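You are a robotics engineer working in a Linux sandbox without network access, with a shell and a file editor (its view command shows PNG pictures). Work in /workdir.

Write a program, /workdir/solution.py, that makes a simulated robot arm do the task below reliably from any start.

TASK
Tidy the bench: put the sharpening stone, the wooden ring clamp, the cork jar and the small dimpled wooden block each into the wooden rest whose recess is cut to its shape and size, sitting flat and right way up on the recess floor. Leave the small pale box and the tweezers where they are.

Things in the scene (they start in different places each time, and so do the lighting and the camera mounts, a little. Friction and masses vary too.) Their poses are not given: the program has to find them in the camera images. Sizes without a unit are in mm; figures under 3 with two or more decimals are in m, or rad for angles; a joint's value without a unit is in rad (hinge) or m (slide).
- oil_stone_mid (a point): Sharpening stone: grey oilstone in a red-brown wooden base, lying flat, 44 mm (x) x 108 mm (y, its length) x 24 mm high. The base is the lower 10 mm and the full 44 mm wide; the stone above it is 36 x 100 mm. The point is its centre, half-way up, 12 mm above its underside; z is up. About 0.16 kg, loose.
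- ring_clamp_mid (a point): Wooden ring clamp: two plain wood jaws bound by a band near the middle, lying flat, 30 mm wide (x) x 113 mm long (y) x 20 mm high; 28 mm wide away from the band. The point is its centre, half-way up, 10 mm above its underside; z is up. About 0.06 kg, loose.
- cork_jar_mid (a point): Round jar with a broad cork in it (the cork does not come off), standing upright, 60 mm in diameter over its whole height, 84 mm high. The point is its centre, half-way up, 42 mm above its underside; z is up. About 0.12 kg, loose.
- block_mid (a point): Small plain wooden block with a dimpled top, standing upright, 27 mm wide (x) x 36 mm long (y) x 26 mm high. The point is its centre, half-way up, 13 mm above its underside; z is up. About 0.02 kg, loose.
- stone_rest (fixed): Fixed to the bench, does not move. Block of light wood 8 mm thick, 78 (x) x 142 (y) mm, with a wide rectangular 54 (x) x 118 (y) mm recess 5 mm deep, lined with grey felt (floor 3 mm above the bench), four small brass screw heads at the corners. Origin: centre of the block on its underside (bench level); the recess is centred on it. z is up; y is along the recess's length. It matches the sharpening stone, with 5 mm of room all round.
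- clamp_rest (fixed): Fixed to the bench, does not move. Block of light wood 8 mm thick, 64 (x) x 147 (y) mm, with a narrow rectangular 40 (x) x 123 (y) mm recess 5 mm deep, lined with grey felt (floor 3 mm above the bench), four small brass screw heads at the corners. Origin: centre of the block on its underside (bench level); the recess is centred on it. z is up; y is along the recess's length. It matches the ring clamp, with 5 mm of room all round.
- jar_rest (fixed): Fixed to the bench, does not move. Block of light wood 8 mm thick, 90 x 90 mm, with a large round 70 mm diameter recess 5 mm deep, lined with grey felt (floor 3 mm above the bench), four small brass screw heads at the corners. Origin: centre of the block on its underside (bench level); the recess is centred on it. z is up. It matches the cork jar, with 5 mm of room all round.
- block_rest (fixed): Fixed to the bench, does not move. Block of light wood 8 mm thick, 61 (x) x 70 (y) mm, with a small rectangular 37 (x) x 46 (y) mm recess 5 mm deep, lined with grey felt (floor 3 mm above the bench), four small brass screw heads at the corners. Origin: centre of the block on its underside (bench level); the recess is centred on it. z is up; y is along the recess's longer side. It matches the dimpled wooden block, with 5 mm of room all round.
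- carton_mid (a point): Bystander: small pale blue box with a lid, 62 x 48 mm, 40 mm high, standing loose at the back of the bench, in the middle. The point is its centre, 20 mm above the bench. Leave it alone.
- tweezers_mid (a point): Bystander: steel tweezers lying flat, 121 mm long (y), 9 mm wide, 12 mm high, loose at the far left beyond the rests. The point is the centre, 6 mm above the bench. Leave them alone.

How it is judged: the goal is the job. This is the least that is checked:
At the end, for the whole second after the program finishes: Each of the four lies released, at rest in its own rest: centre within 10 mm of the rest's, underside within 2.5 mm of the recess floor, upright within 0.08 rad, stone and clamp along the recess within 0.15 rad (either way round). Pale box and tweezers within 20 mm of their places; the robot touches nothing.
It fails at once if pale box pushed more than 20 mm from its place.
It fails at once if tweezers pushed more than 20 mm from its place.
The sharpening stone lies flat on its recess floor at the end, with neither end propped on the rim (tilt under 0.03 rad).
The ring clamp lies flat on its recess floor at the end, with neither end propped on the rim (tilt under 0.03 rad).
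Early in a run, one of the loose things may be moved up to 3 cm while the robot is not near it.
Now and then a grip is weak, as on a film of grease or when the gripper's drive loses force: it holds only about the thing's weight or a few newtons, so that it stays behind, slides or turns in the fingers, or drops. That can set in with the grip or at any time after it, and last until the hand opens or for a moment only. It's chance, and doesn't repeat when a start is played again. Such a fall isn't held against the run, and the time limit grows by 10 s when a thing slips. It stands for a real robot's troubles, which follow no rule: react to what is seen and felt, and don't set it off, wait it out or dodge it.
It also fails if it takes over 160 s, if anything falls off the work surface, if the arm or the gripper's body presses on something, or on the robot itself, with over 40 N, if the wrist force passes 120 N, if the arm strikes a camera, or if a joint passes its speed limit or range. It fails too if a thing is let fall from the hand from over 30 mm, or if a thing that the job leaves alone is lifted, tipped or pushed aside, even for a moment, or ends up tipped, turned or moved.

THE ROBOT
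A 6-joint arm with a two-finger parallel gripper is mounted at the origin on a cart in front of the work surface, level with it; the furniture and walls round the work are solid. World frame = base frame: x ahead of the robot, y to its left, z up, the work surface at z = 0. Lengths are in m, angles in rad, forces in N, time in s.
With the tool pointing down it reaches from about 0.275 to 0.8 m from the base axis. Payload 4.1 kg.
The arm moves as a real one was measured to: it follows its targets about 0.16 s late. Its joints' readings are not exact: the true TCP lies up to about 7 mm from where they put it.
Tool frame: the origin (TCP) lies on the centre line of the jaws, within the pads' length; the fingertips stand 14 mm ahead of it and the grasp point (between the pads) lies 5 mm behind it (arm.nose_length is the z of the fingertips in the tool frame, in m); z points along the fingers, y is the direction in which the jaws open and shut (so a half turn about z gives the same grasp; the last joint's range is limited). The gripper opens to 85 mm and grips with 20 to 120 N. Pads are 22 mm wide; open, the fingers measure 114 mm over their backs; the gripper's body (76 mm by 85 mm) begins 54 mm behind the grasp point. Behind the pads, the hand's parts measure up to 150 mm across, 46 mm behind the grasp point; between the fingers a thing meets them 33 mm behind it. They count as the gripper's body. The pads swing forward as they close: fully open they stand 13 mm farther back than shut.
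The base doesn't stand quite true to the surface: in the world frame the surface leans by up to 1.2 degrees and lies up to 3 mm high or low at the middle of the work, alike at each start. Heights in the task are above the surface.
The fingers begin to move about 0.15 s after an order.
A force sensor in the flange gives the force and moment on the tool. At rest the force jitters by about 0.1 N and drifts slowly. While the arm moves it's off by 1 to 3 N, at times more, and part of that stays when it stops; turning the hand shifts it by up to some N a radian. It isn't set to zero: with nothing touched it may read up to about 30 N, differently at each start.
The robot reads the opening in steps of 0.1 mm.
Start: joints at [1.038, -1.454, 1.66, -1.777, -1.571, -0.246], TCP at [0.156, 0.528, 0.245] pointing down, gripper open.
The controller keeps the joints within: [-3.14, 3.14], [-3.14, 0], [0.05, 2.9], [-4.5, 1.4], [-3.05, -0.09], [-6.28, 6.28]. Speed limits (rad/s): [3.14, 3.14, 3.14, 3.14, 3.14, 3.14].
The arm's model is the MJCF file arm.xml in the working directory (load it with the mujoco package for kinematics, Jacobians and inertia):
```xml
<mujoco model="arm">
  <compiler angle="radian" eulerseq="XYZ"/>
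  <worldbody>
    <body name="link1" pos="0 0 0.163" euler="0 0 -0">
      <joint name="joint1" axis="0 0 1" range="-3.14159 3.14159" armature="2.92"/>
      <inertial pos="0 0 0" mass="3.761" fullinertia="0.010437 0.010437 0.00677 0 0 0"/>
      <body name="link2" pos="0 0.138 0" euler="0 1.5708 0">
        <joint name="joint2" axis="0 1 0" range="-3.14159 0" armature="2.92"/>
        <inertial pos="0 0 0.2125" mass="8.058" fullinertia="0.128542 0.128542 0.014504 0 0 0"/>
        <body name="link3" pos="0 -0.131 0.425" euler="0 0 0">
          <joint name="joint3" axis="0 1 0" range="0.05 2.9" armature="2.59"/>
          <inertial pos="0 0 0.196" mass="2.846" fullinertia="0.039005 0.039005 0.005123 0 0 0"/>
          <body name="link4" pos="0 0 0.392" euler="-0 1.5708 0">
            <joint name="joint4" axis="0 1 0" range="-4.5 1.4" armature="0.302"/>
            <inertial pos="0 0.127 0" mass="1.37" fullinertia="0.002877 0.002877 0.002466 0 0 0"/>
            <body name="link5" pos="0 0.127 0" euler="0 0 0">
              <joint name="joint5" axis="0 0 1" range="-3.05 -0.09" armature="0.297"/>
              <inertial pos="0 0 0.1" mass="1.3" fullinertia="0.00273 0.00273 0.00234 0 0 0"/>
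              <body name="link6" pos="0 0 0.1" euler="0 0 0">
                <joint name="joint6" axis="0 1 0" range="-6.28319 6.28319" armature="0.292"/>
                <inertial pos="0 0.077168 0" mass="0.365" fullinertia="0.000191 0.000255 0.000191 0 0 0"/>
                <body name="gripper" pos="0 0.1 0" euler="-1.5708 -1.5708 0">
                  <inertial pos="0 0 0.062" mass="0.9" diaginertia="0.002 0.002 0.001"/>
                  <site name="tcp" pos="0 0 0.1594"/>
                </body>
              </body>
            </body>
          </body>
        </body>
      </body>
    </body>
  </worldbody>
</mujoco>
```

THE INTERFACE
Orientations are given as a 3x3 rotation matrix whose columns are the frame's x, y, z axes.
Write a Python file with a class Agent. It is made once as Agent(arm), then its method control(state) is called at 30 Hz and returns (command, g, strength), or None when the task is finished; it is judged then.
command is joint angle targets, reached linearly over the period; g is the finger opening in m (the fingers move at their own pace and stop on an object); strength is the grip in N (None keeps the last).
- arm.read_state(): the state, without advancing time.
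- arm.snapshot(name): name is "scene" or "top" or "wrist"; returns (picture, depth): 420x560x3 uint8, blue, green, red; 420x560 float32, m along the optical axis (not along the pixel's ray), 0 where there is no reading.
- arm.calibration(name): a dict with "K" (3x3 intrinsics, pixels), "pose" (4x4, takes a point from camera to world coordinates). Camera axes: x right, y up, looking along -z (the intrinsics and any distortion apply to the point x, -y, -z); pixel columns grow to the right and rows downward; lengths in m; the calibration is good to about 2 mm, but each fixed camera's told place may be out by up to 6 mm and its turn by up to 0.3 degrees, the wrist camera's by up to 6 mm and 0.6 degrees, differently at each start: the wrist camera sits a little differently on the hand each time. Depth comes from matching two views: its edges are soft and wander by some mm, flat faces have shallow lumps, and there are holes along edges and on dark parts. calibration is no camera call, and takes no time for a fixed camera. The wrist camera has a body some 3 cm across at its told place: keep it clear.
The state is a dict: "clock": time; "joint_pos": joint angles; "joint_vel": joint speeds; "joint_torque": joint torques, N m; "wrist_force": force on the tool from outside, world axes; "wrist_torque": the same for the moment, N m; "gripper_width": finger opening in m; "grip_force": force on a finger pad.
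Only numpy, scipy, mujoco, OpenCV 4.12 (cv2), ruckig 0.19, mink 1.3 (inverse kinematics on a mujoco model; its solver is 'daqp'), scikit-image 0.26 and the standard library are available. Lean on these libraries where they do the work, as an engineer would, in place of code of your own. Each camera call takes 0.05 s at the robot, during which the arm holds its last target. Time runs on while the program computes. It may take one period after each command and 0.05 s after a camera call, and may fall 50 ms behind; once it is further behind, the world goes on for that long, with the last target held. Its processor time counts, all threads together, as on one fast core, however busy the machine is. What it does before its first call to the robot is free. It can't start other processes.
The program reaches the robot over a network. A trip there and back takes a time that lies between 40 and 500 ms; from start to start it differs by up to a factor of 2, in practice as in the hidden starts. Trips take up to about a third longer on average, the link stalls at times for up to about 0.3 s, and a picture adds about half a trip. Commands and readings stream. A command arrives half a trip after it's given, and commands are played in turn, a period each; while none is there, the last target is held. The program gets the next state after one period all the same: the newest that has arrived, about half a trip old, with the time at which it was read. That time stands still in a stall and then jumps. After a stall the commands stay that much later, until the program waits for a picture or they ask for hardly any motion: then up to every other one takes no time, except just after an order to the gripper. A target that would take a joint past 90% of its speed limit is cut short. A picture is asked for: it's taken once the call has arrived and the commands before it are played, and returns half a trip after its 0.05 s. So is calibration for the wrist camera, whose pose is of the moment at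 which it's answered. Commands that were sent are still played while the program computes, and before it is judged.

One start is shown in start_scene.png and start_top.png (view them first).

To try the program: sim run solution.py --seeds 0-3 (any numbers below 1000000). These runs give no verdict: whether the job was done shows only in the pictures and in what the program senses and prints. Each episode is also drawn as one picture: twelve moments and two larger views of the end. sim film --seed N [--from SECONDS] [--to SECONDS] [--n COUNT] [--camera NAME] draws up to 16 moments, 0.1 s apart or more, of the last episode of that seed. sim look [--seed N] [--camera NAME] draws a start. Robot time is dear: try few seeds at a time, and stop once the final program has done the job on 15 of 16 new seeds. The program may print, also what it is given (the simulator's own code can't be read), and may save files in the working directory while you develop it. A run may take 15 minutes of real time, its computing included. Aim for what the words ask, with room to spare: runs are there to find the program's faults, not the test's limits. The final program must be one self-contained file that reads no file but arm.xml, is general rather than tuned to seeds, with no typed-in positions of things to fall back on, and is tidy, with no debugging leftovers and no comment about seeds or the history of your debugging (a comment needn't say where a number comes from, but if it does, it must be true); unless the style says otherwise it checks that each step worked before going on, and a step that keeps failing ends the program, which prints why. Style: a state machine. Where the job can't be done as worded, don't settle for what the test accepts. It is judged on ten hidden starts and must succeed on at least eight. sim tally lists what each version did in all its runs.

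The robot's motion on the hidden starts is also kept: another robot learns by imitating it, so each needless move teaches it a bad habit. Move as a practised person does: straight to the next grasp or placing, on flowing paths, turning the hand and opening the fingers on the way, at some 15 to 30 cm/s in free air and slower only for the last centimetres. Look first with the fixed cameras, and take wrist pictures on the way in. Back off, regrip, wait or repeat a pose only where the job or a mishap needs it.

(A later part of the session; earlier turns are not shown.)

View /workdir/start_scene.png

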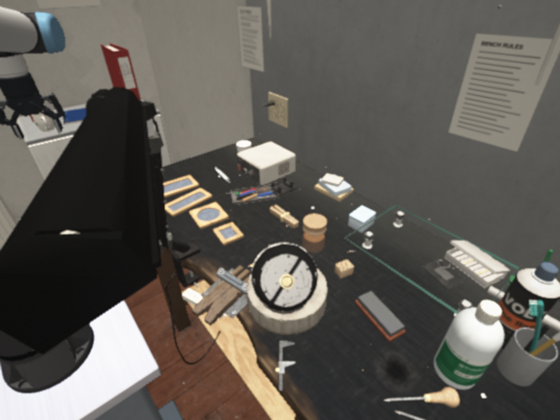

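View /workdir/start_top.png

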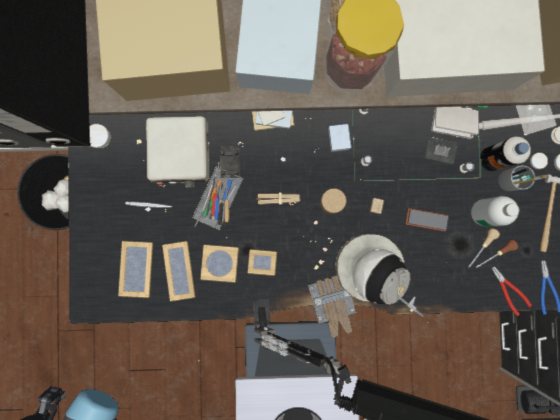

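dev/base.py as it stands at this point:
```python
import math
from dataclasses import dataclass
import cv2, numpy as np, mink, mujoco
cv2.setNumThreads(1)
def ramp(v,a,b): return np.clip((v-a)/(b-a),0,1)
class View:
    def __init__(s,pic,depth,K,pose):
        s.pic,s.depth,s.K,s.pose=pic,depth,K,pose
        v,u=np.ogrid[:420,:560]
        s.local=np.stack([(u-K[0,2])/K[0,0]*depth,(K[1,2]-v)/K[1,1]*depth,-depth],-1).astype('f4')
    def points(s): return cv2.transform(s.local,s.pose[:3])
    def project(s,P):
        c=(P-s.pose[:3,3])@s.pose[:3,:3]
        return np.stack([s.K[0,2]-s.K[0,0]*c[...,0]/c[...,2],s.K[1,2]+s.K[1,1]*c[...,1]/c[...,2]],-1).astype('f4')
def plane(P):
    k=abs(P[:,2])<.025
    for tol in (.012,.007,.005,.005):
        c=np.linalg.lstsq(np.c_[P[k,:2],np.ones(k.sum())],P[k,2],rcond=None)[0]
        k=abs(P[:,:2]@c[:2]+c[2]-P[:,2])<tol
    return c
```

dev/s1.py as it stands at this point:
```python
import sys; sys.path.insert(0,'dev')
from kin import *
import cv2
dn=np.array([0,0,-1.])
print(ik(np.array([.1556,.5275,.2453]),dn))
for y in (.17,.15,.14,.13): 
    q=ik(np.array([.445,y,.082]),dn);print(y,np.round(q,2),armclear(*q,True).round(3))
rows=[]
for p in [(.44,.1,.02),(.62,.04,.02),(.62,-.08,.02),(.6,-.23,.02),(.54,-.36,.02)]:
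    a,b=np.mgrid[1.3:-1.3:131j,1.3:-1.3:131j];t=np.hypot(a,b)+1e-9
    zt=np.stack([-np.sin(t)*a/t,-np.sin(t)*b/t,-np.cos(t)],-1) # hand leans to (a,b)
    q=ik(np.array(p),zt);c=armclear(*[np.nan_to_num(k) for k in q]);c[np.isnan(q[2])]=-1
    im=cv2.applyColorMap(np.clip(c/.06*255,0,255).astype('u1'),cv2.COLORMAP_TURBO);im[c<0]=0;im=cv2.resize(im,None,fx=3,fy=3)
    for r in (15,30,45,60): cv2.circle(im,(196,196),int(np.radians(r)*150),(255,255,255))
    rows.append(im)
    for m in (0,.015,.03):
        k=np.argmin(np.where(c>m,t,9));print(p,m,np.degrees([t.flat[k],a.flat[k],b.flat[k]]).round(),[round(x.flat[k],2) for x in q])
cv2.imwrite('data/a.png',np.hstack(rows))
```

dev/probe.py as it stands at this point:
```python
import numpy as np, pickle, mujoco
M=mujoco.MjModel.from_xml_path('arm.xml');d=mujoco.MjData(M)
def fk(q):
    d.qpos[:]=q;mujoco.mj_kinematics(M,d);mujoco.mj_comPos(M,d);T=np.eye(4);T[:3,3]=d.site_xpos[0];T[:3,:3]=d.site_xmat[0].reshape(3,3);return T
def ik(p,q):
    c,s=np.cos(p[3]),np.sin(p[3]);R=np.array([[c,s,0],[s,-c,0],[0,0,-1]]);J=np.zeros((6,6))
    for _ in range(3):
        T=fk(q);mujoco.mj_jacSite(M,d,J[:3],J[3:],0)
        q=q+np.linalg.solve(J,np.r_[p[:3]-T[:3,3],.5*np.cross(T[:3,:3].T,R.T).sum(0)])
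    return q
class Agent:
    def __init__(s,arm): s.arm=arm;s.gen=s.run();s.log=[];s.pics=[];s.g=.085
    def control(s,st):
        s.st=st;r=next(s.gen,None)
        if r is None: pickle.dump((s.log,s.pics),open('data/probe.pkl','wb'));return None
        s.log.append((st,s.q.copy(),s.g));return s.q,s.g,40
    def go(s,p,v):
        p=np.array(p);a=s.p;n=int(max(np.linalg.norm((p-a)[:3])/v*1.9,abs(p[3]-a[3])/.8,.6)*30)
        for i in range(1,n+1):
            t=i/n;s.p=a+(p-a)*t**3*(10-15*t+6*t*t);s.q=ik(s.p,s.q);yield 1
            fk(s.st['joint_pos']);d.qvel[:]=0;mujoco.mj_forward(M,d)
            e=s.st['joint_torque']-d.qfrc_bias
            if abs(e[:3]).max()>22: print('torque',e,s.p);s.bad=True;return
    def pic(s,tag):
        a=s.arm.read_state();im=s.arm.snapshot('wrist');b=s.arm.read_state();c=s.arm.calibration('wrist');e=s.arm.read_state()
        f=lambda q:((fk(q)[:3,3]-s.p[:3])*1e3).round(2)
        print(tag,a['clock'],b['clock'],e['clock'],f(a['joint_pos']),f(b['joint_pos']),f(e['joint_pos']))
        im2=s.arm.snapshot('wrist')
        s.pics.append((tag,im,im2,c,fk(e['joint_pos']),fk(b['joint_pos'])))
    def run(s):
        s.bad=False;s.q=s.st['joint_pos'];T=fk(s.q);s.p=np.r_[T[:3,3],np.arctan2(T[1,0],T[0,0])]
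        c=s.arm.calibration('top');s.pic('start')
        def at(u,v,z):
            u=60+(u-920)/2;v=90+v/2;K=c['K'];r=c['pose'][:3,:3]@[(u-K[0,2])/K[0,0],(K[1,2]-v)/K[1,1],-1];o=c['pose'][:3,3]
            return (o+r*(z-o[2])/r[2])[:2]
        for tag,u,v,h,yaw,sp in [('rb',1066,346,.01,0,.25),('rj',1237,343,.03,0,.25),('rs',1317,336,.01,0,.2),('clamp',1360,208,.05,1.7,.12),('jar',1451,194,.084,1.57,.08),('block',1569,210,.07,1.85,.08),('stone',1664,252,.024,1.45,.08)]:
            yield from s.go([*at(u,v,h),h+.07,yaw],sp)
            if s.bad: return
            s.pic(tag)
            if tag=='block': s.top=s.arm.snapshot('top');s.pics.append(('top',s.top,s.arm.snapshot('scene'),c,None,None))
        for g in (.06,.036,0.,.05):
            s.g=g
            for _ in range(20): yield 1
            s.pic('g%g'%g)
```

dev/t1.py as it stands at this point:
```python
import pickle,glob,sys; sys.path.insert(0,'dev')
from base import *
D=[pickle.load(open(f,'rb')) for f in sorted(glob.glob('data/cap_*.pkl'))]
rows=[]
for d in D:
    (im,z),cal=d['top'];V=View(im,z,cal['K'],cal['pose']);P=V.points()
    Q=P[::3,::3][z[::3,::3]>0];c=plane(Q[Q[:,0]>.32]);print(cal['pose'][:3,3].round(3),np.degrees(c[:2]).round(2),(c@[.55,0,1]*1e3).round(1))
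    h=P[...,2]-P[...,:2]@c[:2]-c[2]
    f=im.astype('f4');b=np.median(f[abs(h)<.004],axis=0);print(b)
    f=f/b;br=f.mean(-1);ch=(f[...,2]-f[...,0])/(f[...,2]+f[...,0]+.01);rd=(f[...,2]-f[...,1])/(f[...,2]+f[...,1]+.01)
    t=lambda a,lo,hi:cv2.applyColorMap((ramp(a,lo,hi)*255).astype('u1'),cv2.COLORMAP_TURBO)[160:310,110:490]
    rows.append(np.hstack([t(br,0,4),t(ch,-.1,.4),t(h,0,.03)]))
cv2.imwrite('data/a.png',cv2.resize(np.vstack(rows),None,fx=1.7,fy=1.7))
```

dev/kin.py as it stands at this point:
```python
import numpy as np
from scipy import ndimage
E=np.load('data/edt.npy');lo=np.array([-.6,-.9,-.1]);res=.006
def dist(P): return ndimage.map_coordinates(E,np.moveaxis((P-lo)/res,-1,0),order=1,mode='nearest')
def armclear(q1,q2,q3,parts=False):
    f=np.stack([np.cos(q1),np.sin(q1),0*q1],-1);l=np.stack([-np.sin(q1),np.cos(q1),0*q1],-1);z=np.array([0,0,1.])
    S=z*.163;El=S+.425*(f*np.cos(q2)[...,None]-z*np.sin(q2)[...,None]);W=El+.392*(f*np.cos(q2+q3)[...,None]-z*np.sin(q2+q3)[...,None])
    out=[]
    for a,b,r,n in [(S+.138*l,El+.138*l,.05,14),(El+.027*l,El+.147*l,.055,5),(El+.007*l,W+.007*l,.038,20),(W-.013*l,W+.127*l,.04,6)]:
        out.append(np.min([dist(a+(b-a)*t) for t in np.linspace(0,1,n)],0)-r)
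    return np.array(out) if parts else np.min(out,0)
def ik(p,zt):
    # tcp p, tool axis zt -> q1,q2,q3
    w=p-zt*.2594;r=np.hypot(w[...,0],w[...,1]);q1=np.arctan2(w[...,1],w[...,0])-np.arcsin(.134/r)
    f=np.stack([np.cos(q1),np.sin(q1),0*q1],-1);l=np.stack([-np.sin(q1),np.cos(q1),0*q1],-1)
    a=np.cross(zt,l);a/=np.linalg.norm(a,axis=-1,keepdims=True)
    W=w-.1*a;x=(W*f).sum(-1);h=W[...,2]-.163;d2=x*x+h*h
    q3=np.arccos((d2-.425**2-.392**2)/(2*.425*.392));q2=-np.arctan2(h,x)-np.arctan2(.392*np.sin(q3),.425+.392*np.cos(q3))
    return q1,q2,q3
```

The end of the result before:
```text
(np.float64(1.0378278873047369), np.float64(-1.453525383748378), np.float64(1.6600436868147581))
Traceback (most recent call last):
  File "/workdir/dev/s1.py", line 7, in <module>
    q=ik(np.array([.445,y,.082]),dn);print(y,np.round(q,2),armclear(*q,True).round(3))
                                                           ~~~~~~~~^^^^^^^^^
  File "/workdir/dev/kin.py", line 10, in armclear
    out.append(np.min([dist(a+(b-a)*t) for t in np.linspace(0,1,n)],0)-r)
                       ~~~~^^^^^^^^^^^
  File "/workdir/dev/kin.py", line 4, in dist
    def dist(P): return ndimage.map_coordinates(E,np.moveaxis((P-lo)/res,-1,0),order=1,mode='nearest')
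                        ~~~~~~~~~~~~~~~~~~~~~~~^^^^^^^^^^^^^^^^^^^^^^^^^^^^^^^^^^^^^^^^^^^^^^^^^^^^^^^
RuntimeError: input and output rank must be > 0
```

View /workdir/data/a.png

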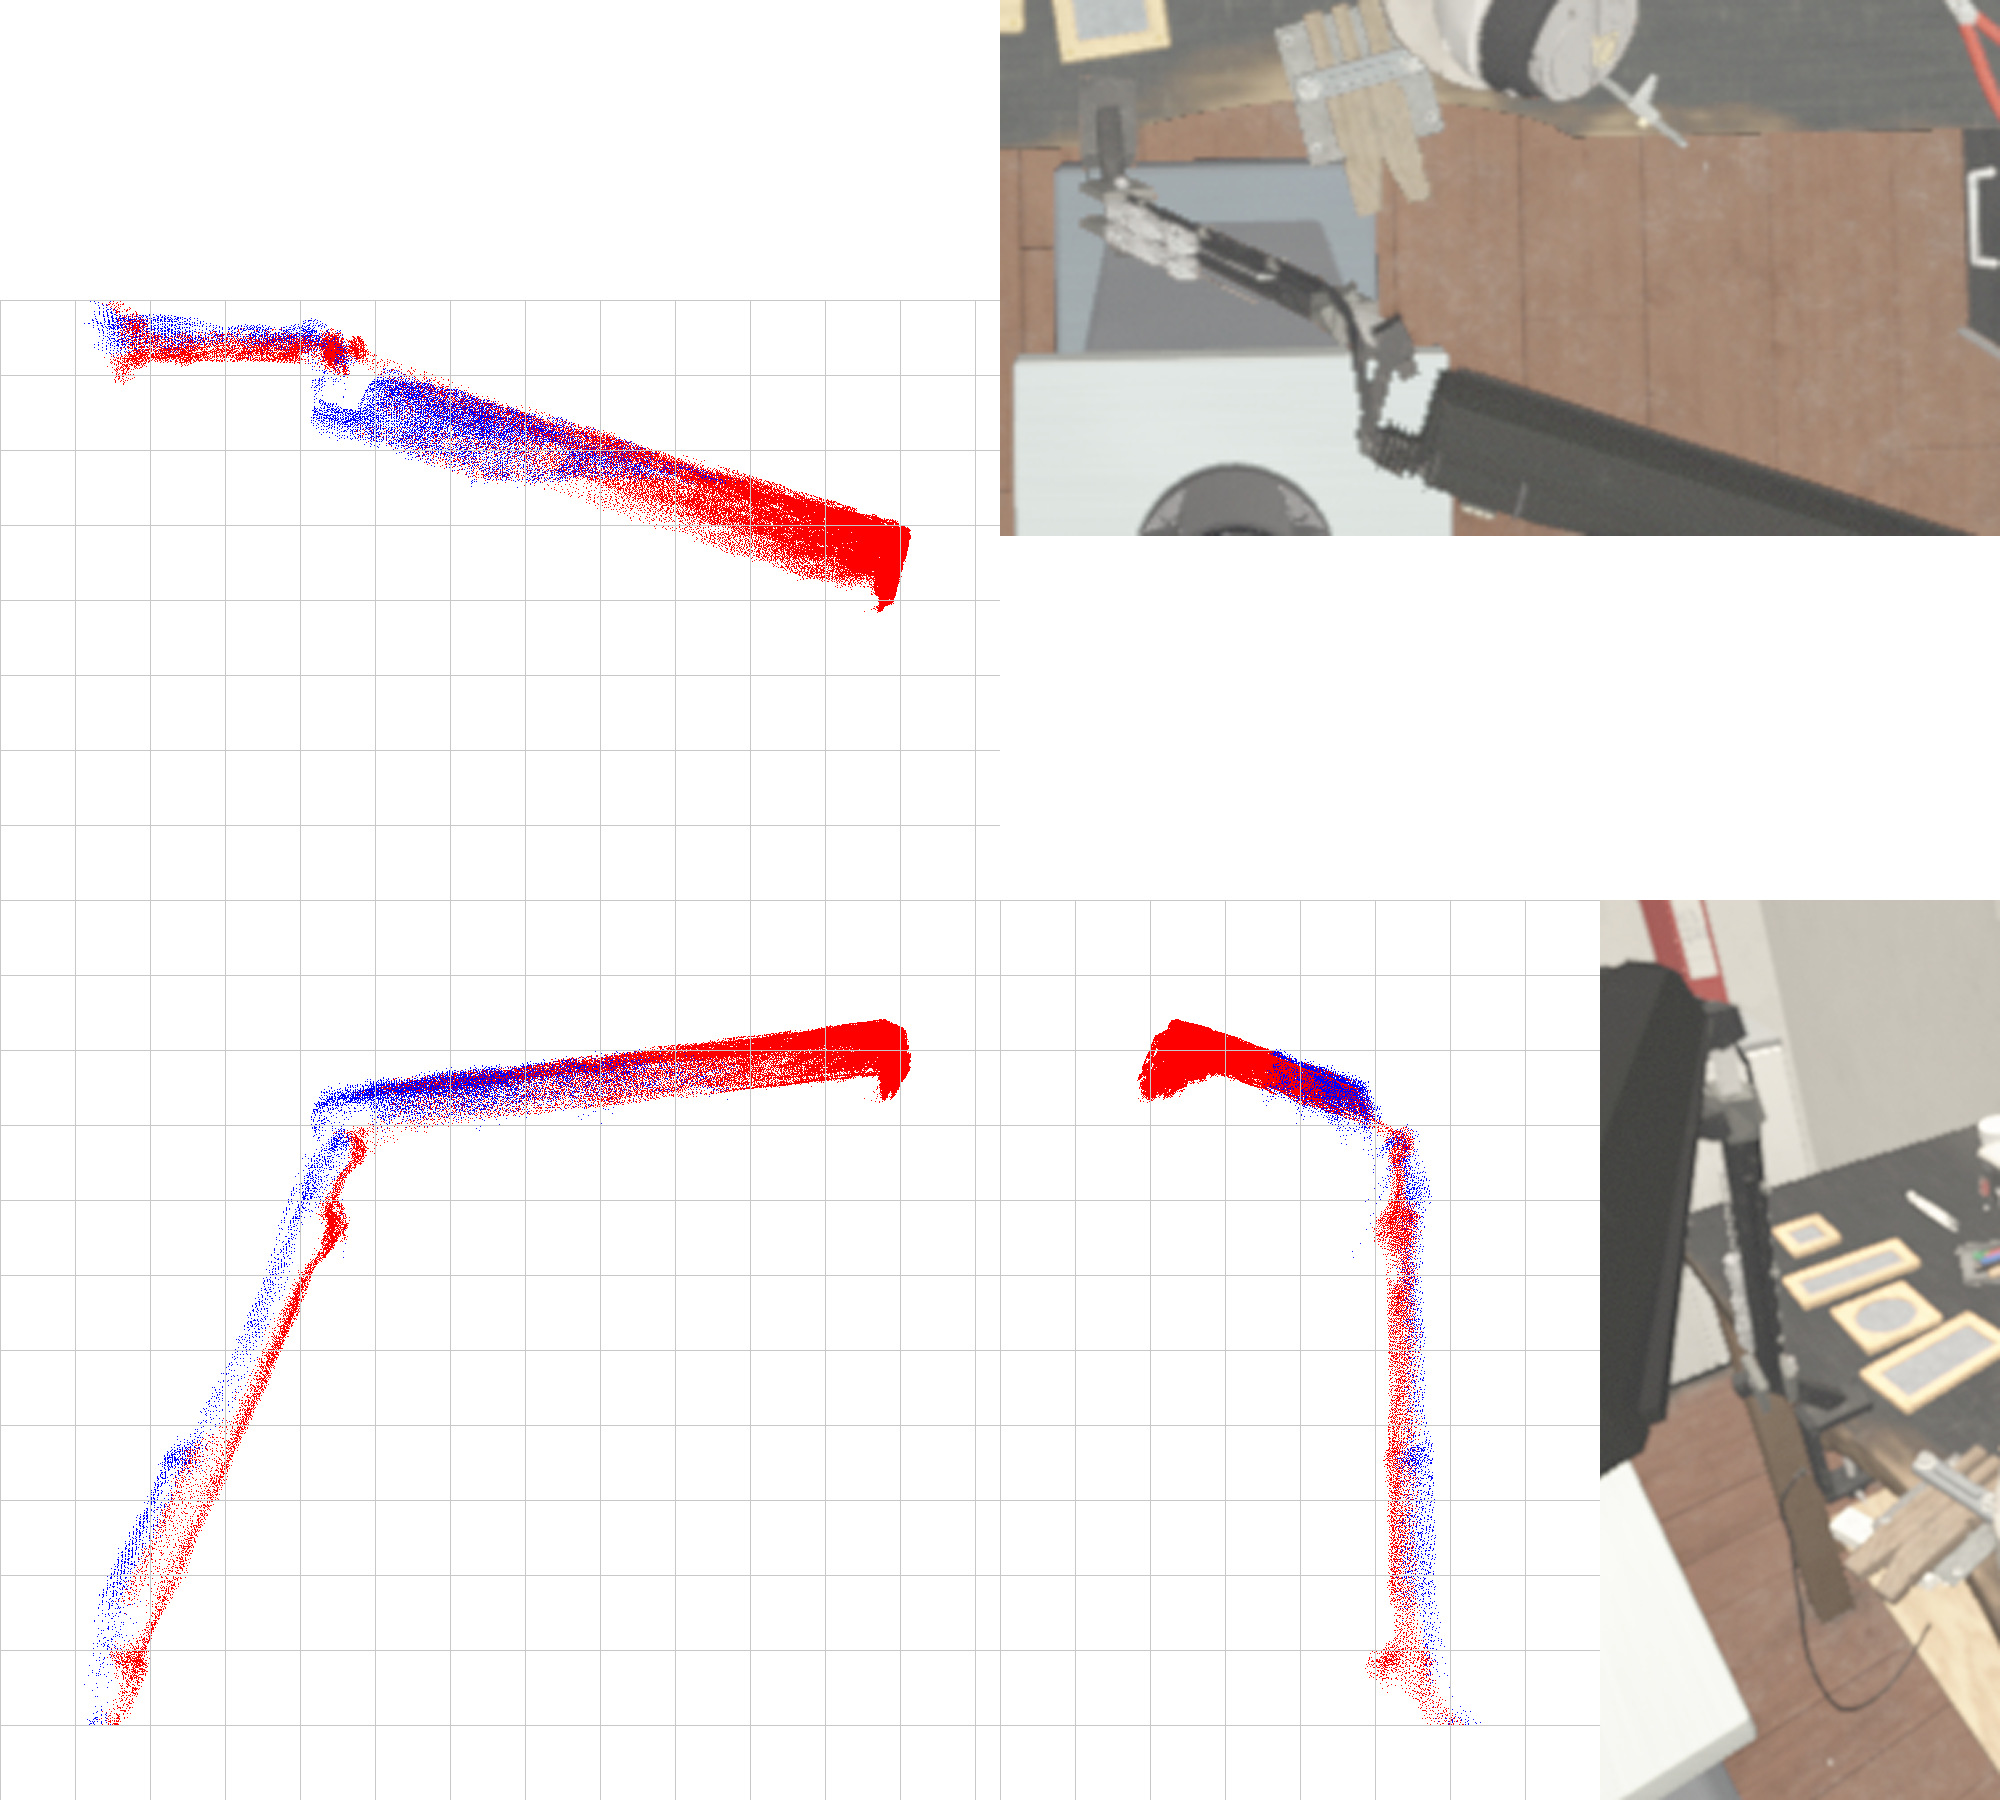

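```bash
cd /workdir; sed -i 's/q=ik(np.array(\[.445,y,.082\]),dn);print(y,np.round(q,2),armclear(\*q,True).round(3))/q=ik(np.array([[.445,y,.082]]),dn);print(y,np.round(q,2).T,armclear(*q,True).round(3).T)/' dev/s1.py; python dev/s1.py 2>&1 | grep -v Warn; python -c "
import pickle,glob,numpy as np
c=pickle.load(open(sorted(glob.glob('data/cap*'))[1],'rb'))['top'][1]
for u,v in [(1237,343),(1317,336)]:
    u=60+(u-920)/2;v=90+v/2;K=c['K'];r=c['pose'][:3,:3]@[(u-K[0,2])/K[0,0],(K[1,2]-v)/K[1,1],-1];o=c['pose'][:3,3];print(o+r*(.01-o[2])/r[2])"
```

View /workdir/data/a.png

```text
  q3=np.arccos((d2-.425**2-.392**2)/(2*.425*.392));q2=-np.arctan2(h,x)-np.arctan2(.392*np.sin(q3),.425+.392*np.cos(q3))
(np.float64(1.0378278873047369), np.float64(-1.453525383748378), np.float64(1.6600436868147581))
0.17 [[ 0.08 -1.45  2.12]] [[0.225 0.175 0.034 0.045]]
0.15 [[ 0.04 -1.47  2.14]] [[0.219 0.178 0.021 0.033]]
0.14 [[ 0.01 -1.48  2.15]] [[0.216 0.18  0.015 0.028]]
0.13 [[-0.01 -1.48  2.16]] [[0.213 0.181 0.008 0.023]]
(0.44, 0.1, 0.02) 0 [8. 5. 7.] [np.float64(-0.01), np.float64(-1.34), np.float64(2.18)]
(0.44, 0.1, 0.02) 0.015 [13.  8. 10.] [np.float64(0.03), np.float64(-1.3), np.float64(2.12)]
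(0.44, 0.1, 0.02) 0.03 [18.  8. 16.] [np.float64(0.08), np.float64(-1.28), np.float64(2.1)]
(0.62, 0.04, 0.02) 0 [1. 1. 0.] [np.float64(-0.15), np.float64(-1.05), np.float64(1.75)]
(0.62, 0.04, 0.02) 0.015 [8. 5. 7.] [np.float64(-0.1), np.float64(-1.02), np.float64(1.69)]
(0.62, 0.04, 0.02) 0.03 [16.  7. 15.] [np.float64(-0.04), np.float64(-0.99), np.float64(1.64)]
(0.62, -0.08, 0.02) 0 [23. 11. 19.] [np.float64(-0.19), np.float64(-0.95), np.float64(1.6)]
(0.62, -0.08, 0.02) 0.015 [36. 14. 33.] [np.float64(-0.11), np.float64(-0.9), np.float64(1.58)]
(0.62, -0.08, 0.02) 0.03 [49. 10. 48.] [np.float64(-0.03), np.float64(-0.85), np.float64(1.63)]
(0.6, -0.23, 0.02) 0 [43. 42.  9.] [np.float64(-0.41), np.float64(-0.63), np.float64(1.01)]
(0.6, -0.23, 0.02) 0.015 [60. 50. 32.] [np.float64(-0.31), np.float64(-0.55), np.float64(0.98)]
(0.6, -0.23, 0.02) 0.03 [78. 48. 62.] [np.float64(-0.22), np.float64(-0.51), np.float64(1.08)]
(0.54, -0.36, 0.02) 0 [ 49.   7. -48.] [np.float64(-0.94), np.float64(-0.62), np.float64(1.0)]
(0.54, -0.36, 0.02) 0.015 [ 57.   0. -57.] [np.float64(-0.99), np.float64(-0.57), np.float64(0.97)]
(0.54, -0.36, 0.02) 0.03 [ 68. -10. -68.] [np.float64(-1.04), np.float64(-0.51), np.float64(0.95)]
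[0.43366312 0.20040021 0.01      ]
[0.4407875  0.09552042 0.01      ]
```

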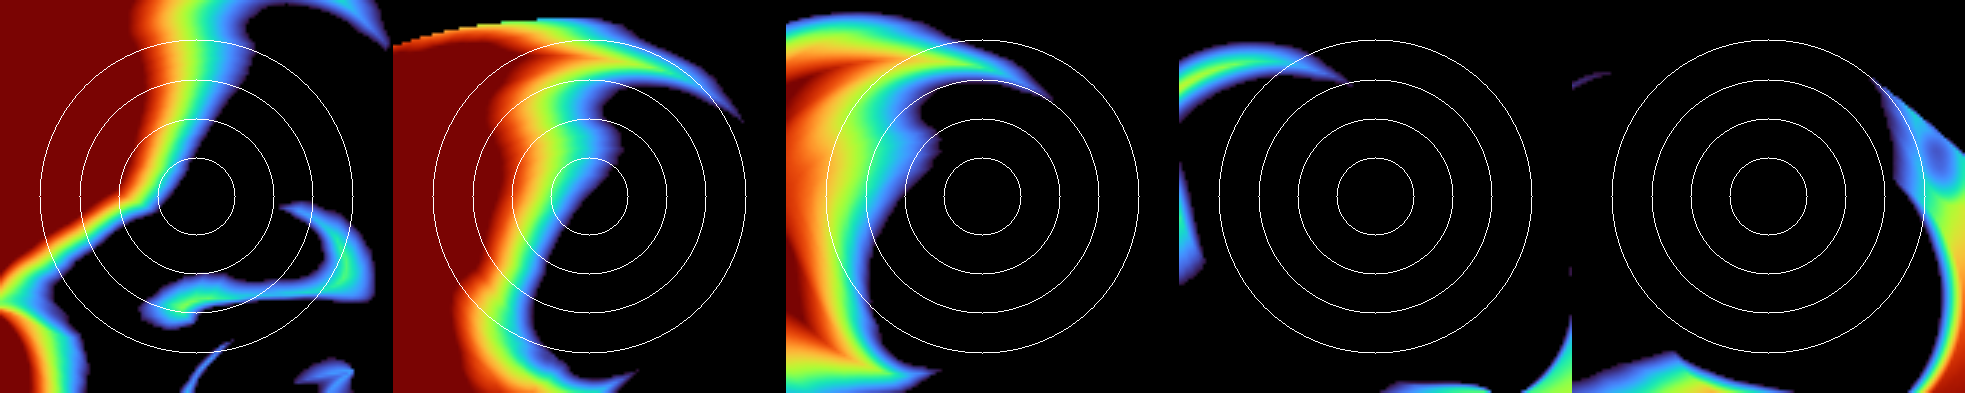

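```bash
cd /workdir; python - <<'E'
s=open('dev/probe.py').read()
i=s.index("        for tag,u,v,h")
s=s[:i]+'''        yield from s.go([.45,.3,.42,1.3],.3)
        yield from s.go([.6,-.05,.42,1.4],.3)
        yield from s.go([.54,-.36,.42,1.45],.3)
        s.pic('high')
        for z in np.arange(.42,.09,-.001):
            s.p[2]=z;s.q=ik(s.p,s.q);yield 1
            T=fk(s.st['joint_pos']);d.qvel[:]=0;mujoco.mj_forward(M,d)
            e=s.st['joint_torque']-d.qfrc_bias
            if round(z*1000)%10==0: print(s.st['clock'],T[2,3].round(3),s.st['joint_pos'][:3].round(3),e[:3].round(1))
        s.pic('stone')
        s.pics.append(('top',s.arm.snapshot('top'),s.arm.snapshot('scene'),c,None,None))
'''
s=s.replace(">22",">60")
open('dev/probe2.py','w').write(s)
E
python - <<'E'
import sys; sys.path.insert(0,'/workdir/dev')
import os; os.chdir('/workdir')
from kin import *
W=np.array([[.156,.528,.245],[.45,.3,.42],[.6,-.05,.42],[.54,-.36,.42]])
for a,b in zip(W,W[1:]):
    print(armclear(*ik(np.linspace(a,b,30),np.array([0,0,-1.])),True).min(1).round(3))
z=np.arange(.42,.05,-.03);print(np.c_[z,armclear(*ik(np.c_[z*0+.54,z*0-.36,z],np.array([0,0,-1.])),True).T].round(3))
E
sim run dev/probe2.py --seeds 1
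```

```text
[0.256 0.191 0.167 0.27 ]
[0.148 0.105 0.09  0.183]
[0.026 0.036 0.058 0.183]
[[ 0.42   0.026  0.036  0.058  0.219]
 [ 0.39   0.034  0.044  0.055  0.205]
 [ 0.36   0.04   0.05   0.049  0.189]
 [ 0.33   0.043  0.053  0.04   0.175]
 [ 0.3    0.043  0.053  0.03   0.162]
 [ 0.27   0.042  0.052  0.018  0.154]
 [ 0.24   0.039  0.049  0.006  0.149]
 [ 0.21   0.034  0.044 -0.006  0.148]
 [ 0.18   0.028  0.038 -0.016  0.151]
 [ 0.15   0.02   0.03  -0.026  0.159]
 [ 0.12   0.011  0.022 -0.032  0.171]
 [ 0.09   0.     0.012 -0.038  0.153]
 [ 0.06  -0.011  0.    -0.038  0.125]]
seed 1: stopped at 16.17 s: the arm or the gripper's body pressed on something with over 40 N (arm forearm on work_lamp_c0) (16.17 s)
  peaks (forces smoothed over 0.04 s; joint_speed as a share of its limit): {'wrist_N': 0.58, 'joint_speed': 0.19}
  printed:
    start 0.0 0.2333 0.425 [0. 0. 0.] [0. 0. 0.] [0. 0. 0.]
    high 7.75 8.1167 8.3333 [ 3.49 17.3  -0.08] [ 0.08  0.38 -0.04] [ 0.    0.03 -0.  ]
    8.6583 0.42 [-0.796 -1.177  0.855] [-0.3  0.   0.1]
    9.025 0.419 [-0.796 -1.178  0.858] [-0.3  0.2  1.7]
    9.3583 0.411 [-0.796 -1.185  0.892] [-0.4 -0.   0. ]
    9.6917 0.401 [-0.796 -1.194  0.93 ] [-0.4  0.1  0.1]
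    10.025 0.391 [-0.796 -1.201  0.966] [-0.3  0.   0. ]
    10.3583 0.381 [-0.796 -1.207  1.001] [-0.3  0.1  0.1]
    10.6917 0.371 [-0.796 -1.212  1.034] [-0.3  0.1  0. ]
    11.025 0.361 [-0.796 -1.216  1.066] [-0.3  0.   0. ]
    11.3583 0.351 [-0.796 -1.22   1.097] [-0.3  0.   0. ]
    11.6917 0.341 [-0.796 -1.223  1.126] [-0.3  0.   0.1]
    12.025 0.331 [-0.796 -1.225  1.155] [-0.3  0.  -0. ]
    12.3417 0.321 [-0.796 -1.227  1.181] [-0.3 -0.   0. ]
    12.6833 0.311 [-0.796 -1.227  1.208] [-0.4  0.1 -0. ]
    13.025 0.301 [-0.796 -1.228  1.235] [-0.3  0.   0. ]
    13.3583 0.291 [-0.796 -1.227  1.26 ] [-0.3 -0.  -0. ]
    13.6833 0.281 [-0.796 -1.226  1.283] [-0.3 -0.   0. ]
    14.0167 0.271 [-0.796 -1.224  1.306] [-0.3  0.   0. ]
    14.35 0.261 [-0.796 -1.222  1.329] [-0.3  0.   0. ]
    14.6917 0.251 [-0.796 -1.219  1.351] [-0.3  0.   0. ]
    15.0083 0.241 [-0.796 -1.216  1.371] [-0.3  0.   0. ]
    15.3583 0.231 [-0.796 -1.212  1.392] [-0.4  0.   0. ]
    15.6833 0.221 [-0.796 -1.207  1.412] [-0.3  0.1 -0. ]
    16.0167 0.212 [-0.796 -1.203  1.429] [-0.3  0.1  0.1]
seed 1 drawn, picture: /workdir/pics/film_8_1.png
1 run
```

```bash
cd /workdir; cat > dev/geo2.py <<'E'
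import pickle,glob,sys; sys.path.insert(0,'dev')
from base import *
from scipy import ndimage
from scipy.spatial import cKDTree
D=[pickle.load(open(f,'rb')) for f in sorted(glob.glob('data/cap_*.pkl'))]
lo=np.array([-.2,-.8,-.04]);res=.004;shape=(300,380,190)
votes=np.zeros(shape,'u1');H=[]
for d in D:
  occ=np.zeros(shape,bool)
  for c in ['top','scene']:
    (im,z),cal=d[c];P=View(im,z,cal['K'],cal['pose']).points()
    ok=(z>0)&(cv2.dilate(z,np.ones((3,3)))-cv2.erode(z,np.ones((3,3)))<.04)
    if c=='top':
        Q=P[::3,::3][z[::3,::3]>0];pl=plane(Q[Q[:,0]>.32])
    P=P[ok]
    lamp=(P[:,0]<.31)&(P[:,0]>.085)&(P[:,1]<.14)&(P[:,2]>.04)
    rest=(P[:,0]>.31)&(P[:,2]>.018)&~((P[:,0]>.49)&(P[:,0]<.68)&(P[:,1]<.12)&(P[:,1]>-.45)&(np.hypot(P[:,0]-.43,P[:,1]+.2)>.1))
    P=P[lamp|rest]
    I=np.round((P-lo)/res).astype(int);I=I[((I>=0)&(I<shape)).all(1)];occ[tuple(I.T)]=1
  votes+=ndimage.binary_dilation(occ)
occ=votes>=4
low=occ.copy();low[:,:,int(.3/res):]=0;low[:int(.52/res)]=0
occ|=np.maximum.accumulate(low[:,:,::-1],2)[:,:,::-1]
occ[int((.655+.2)/res):,int((-.49+.8)/res):int((-.17+.8)/res),:int(.07/res)]=1
E=ndimage.distance_transform_edt(~occ).astype('f4')*res
np.save('data/edt.npy',E)
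E
python dev/geo2.py
sed -i 's/lo=np.array(\[-.6,-.9,-.1\]);res=.006/lo=np.array([-.2,-.8,-.04]);res=.004/' dev/kin.py
cat >> dev/kin.py <<'E'
def full(p,az,el,parts=False):
    # hand leans toward azimuth az, axis el above the horizontal; jaws level, camera on top
    az,el=np.broadcast_arrays(az,el)
    h=np.stack([np.cos(az),np.sin(az),0*az],-1);z=np.array([0,0,1.])
    zt=-(h*np.cos(el)[...,None]+z*np.sin(el)[...,None]);xt=-h*np.sin(el)[...,None]+z*np.cos(el)[...,None];yt=np.cross(zt,xt)
    q=ik(p,zt);bad=np.isnan(q[2]);q=[np.nan_to_num(k) for k in q]
    l=np.stack([-np.sin(q[0]),np.cos(q[0]),0*q[0]],-1);a=np.cross(zt,l);s5=np.linalg.norm(a,axis=-1);a/=s5[...,None]
    w=p-.2594*zt;w1=w-.1*a
    S=[(w1-.127*l-.02*l,.042),(w1-.07*l,.042),(w1-.02*a,.042),(w1,.042),(w1+.05*a,.042),(w,.042),(w-.02*zt,.042),(w+.05*zt,.042),(w+.1*zt,.04),(w+.14*zt,.04),(w+.17*zt,.036),(p+.068*xt-.128*zt,.02),(p-.051*zt+.055*yt,.018),(p-.051*zt-.055*yt,.018)]
    ch=np.min([np.minimum(dist(c),c[...,2])-r for c,r in S],0)
    c=np.concatenate([armclear(*q,True),ch[None]]);c[:,bad|(s5<.1)|(q[2]<.06)]=-1
    return (c,q) if parts else c.min(0)
E
cat > dev/s2.py <<'E'
import sys,warnings; sys.path.insert(0,'dev');warnings.simplefilter('ignore')
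from kin import *
import cv2
dn=np.array([0,0,-1.])
print('contacts',armclear(*ik(np.array([[.44,.105,.082],[.54,-.36,.207]]),dn),True).T.round(3))
rows=[]
for p in [(.44,.1,.02),(.62,.04,.02),(.62,-.08,.02),(.6,-.23,.022),(.58,-.26,.022),(.56,-.32,.022),(.55,-.37,.022),(.54,-.36,.06)]:
    a,b=np.mgrid[1.57:-1.57:157j,1.57:-1.57:157j];t=np.hypot(a,b)+1e-9
    cc,q=full(np.array(p),np.arctan2(b,a),np.pi/2-t,True);c=cc.min(0)
    im=cv2.applyColorMap(np.clip((c+.01)/.05*255,0,255).astype('u1'),cv2.COLORMAP_TURBO);im[c<-.01]=0;im=cv2.resize(im,None,fx=3,fy=3)
    for r in (15,30,45,60,75): cv2.circle(im,(235,235),int(np.radians(r)*150),(255,255,255))
    cv2.putText(im,str(p),(5,460),0,.6,(255,255,255))
    rows.append(im)
    for m in (-.005,0.005,.015):
        k=np.argmin(np.where(c>m,t,9));print(p,m,np.degrees([t.flat[k],np.arctan2(b.flat[k],a.flat[k])]).round(),np.round([x.flat[k] for x in q],2),cc.reshape(5,-1)[:,k].round(3))
cv2.imwrite('data/a.png',np.vstack([np.hstack(rows[:4]),np.hstack(rows[4:])]))
E
python dev/s2.py
```

View /workdir/data/a.png

```text
contacts [[ 0.208  0.186 -0.009  0.011]
 [ 0.028  0.045 -0.005  0.147]]
(0.44, 0.1, 0.02) -0.005 [ 7. 45.] [-0.03 -1.34  2.18] [ 0.192  0.131 -0.003  0.039  0.037]
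(0.44, 0.1, 0.02) 0.005 [ 9. 50.] [-0.01 -1.33  2.16] [0.193 0.128 0.005 0.047 0.045]
(0.44, 0.1, 0.02) 0.015 [12. 49.] [ 0.02 -1.31  2.12] [0.191 0.123 0.015 0.061 0.052]
(0.62, 0.04, 0.02) -0.005 [0. 0.] [-0.15 -1.06  1.76] [0.119 0.034 0.003 0.119 0.053]
(0.62, 0.04, 0.02) 0.005 [1. 0.] [-0.15 -1.05  1.75] [0.118 0.033 0.005 0.122 0.053]
(0.62, 0.04, 0.02) 0.015 [ 7. 45.] [-0.12 -1.02  1.69] [0.123 0.032 0.015 0.142 0.053]
(0.62, -0.08, 0.02) -0.005 [12. 22.] [-0.29 -0.97  1.58] [ 0.081 -0.004 -0.005  0.119  0.049]
(0.62, -0.08, 0.02) 0.005 [25. 49.] [-0.19 -0.92  1.52] [0.101 0.007 0.005 0.14  0.048]
(0.62, -0.08, 0.02) 0.015 [32. 64.] [-0.13 -0.91  1.57] [0.114 0.017 0.015 0.137 0.045]
(0.6, -0.23, 0.022) -0.005 [39.  3.] [-0.45 -0.66  1.03] [-0.005 -0.003  0.021  0.168  0.023]
(0.6, -0.23, 0.022) 0.005 [47. 18.] [-0.38 -0.61  1.  ] [0.006 0.007 0.026 0.149 0.015]
(0.6, -0.23, 0.022) 0.015 [127.  45.] [-0.29  0.    0.  ] [-1. -1. -1. -1. -1.]
(0.58, -0.26, 0.022) -0.005 [45. 15.] [-0.44 -0.65  1.06] [-0.004 -0.003  0.021  0.172  0.023]
(0.58, -0.26, 0.022) 0.005 [54. 27.] [-0.38 -0.62  1.06] [0.006 0.006 0.024 0.159 0.012]
(0.58, -0.26, 0.022) 0.015 [127.  45.] [-0.34  0.    0.  ] [-1. -1. -1. -1. -1.]
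(0.56, -0.32, 0.022) -0.005 [54. 31.] [-0.45 -0.66  1.17] [-0.004 -0.005  0.02   0.144  0.022]
(0.56, -0.32, 0.022) 0.005 [127.  45.] [-0.43  0.    0.  ] [-1. -1. -1. -1. -1.]
(0.56, -0.32, 0.022) 0.015 [127.  45.] [-0.43  0.    0.  ] [-1. -1. -1. -1. -1.]
(0.55, -0.37, 0.022) -0.005 [66. 47.] [-0.45 -0.66  1.33] [-0.004 -0.005  0.02   0.089  0.014]
(0.55, -0.37, 0.022) 0.005 [  77. -123.] [-1.14 -0.61  1.25] [0.029 0.005 0.034 0.108 0.006]
(0.55, -0.37, 0.022) 0.015 [127.  45.] [-0.5  0.   0. ] [-1. -1. -1. -1. -1.]
(0.54, -0.36, 0.06) -0.005 [ 54. -55.] [-0.83 -0.42  0.53] [-0.005  0.088  0.088  0.071 -0.002]
(0.54, -0.36, 0.06) 0.005 [  78. -114.] [-1.12 -0.6   1.12] [0.036 0.01  0.036 0.104 0.005]
(0.54, -0.36, 0.06) 0.015 [  85. -120.] [-1.15 -0.57  1.14] [0.043 0.021 0.046 0.11  0.016]
```

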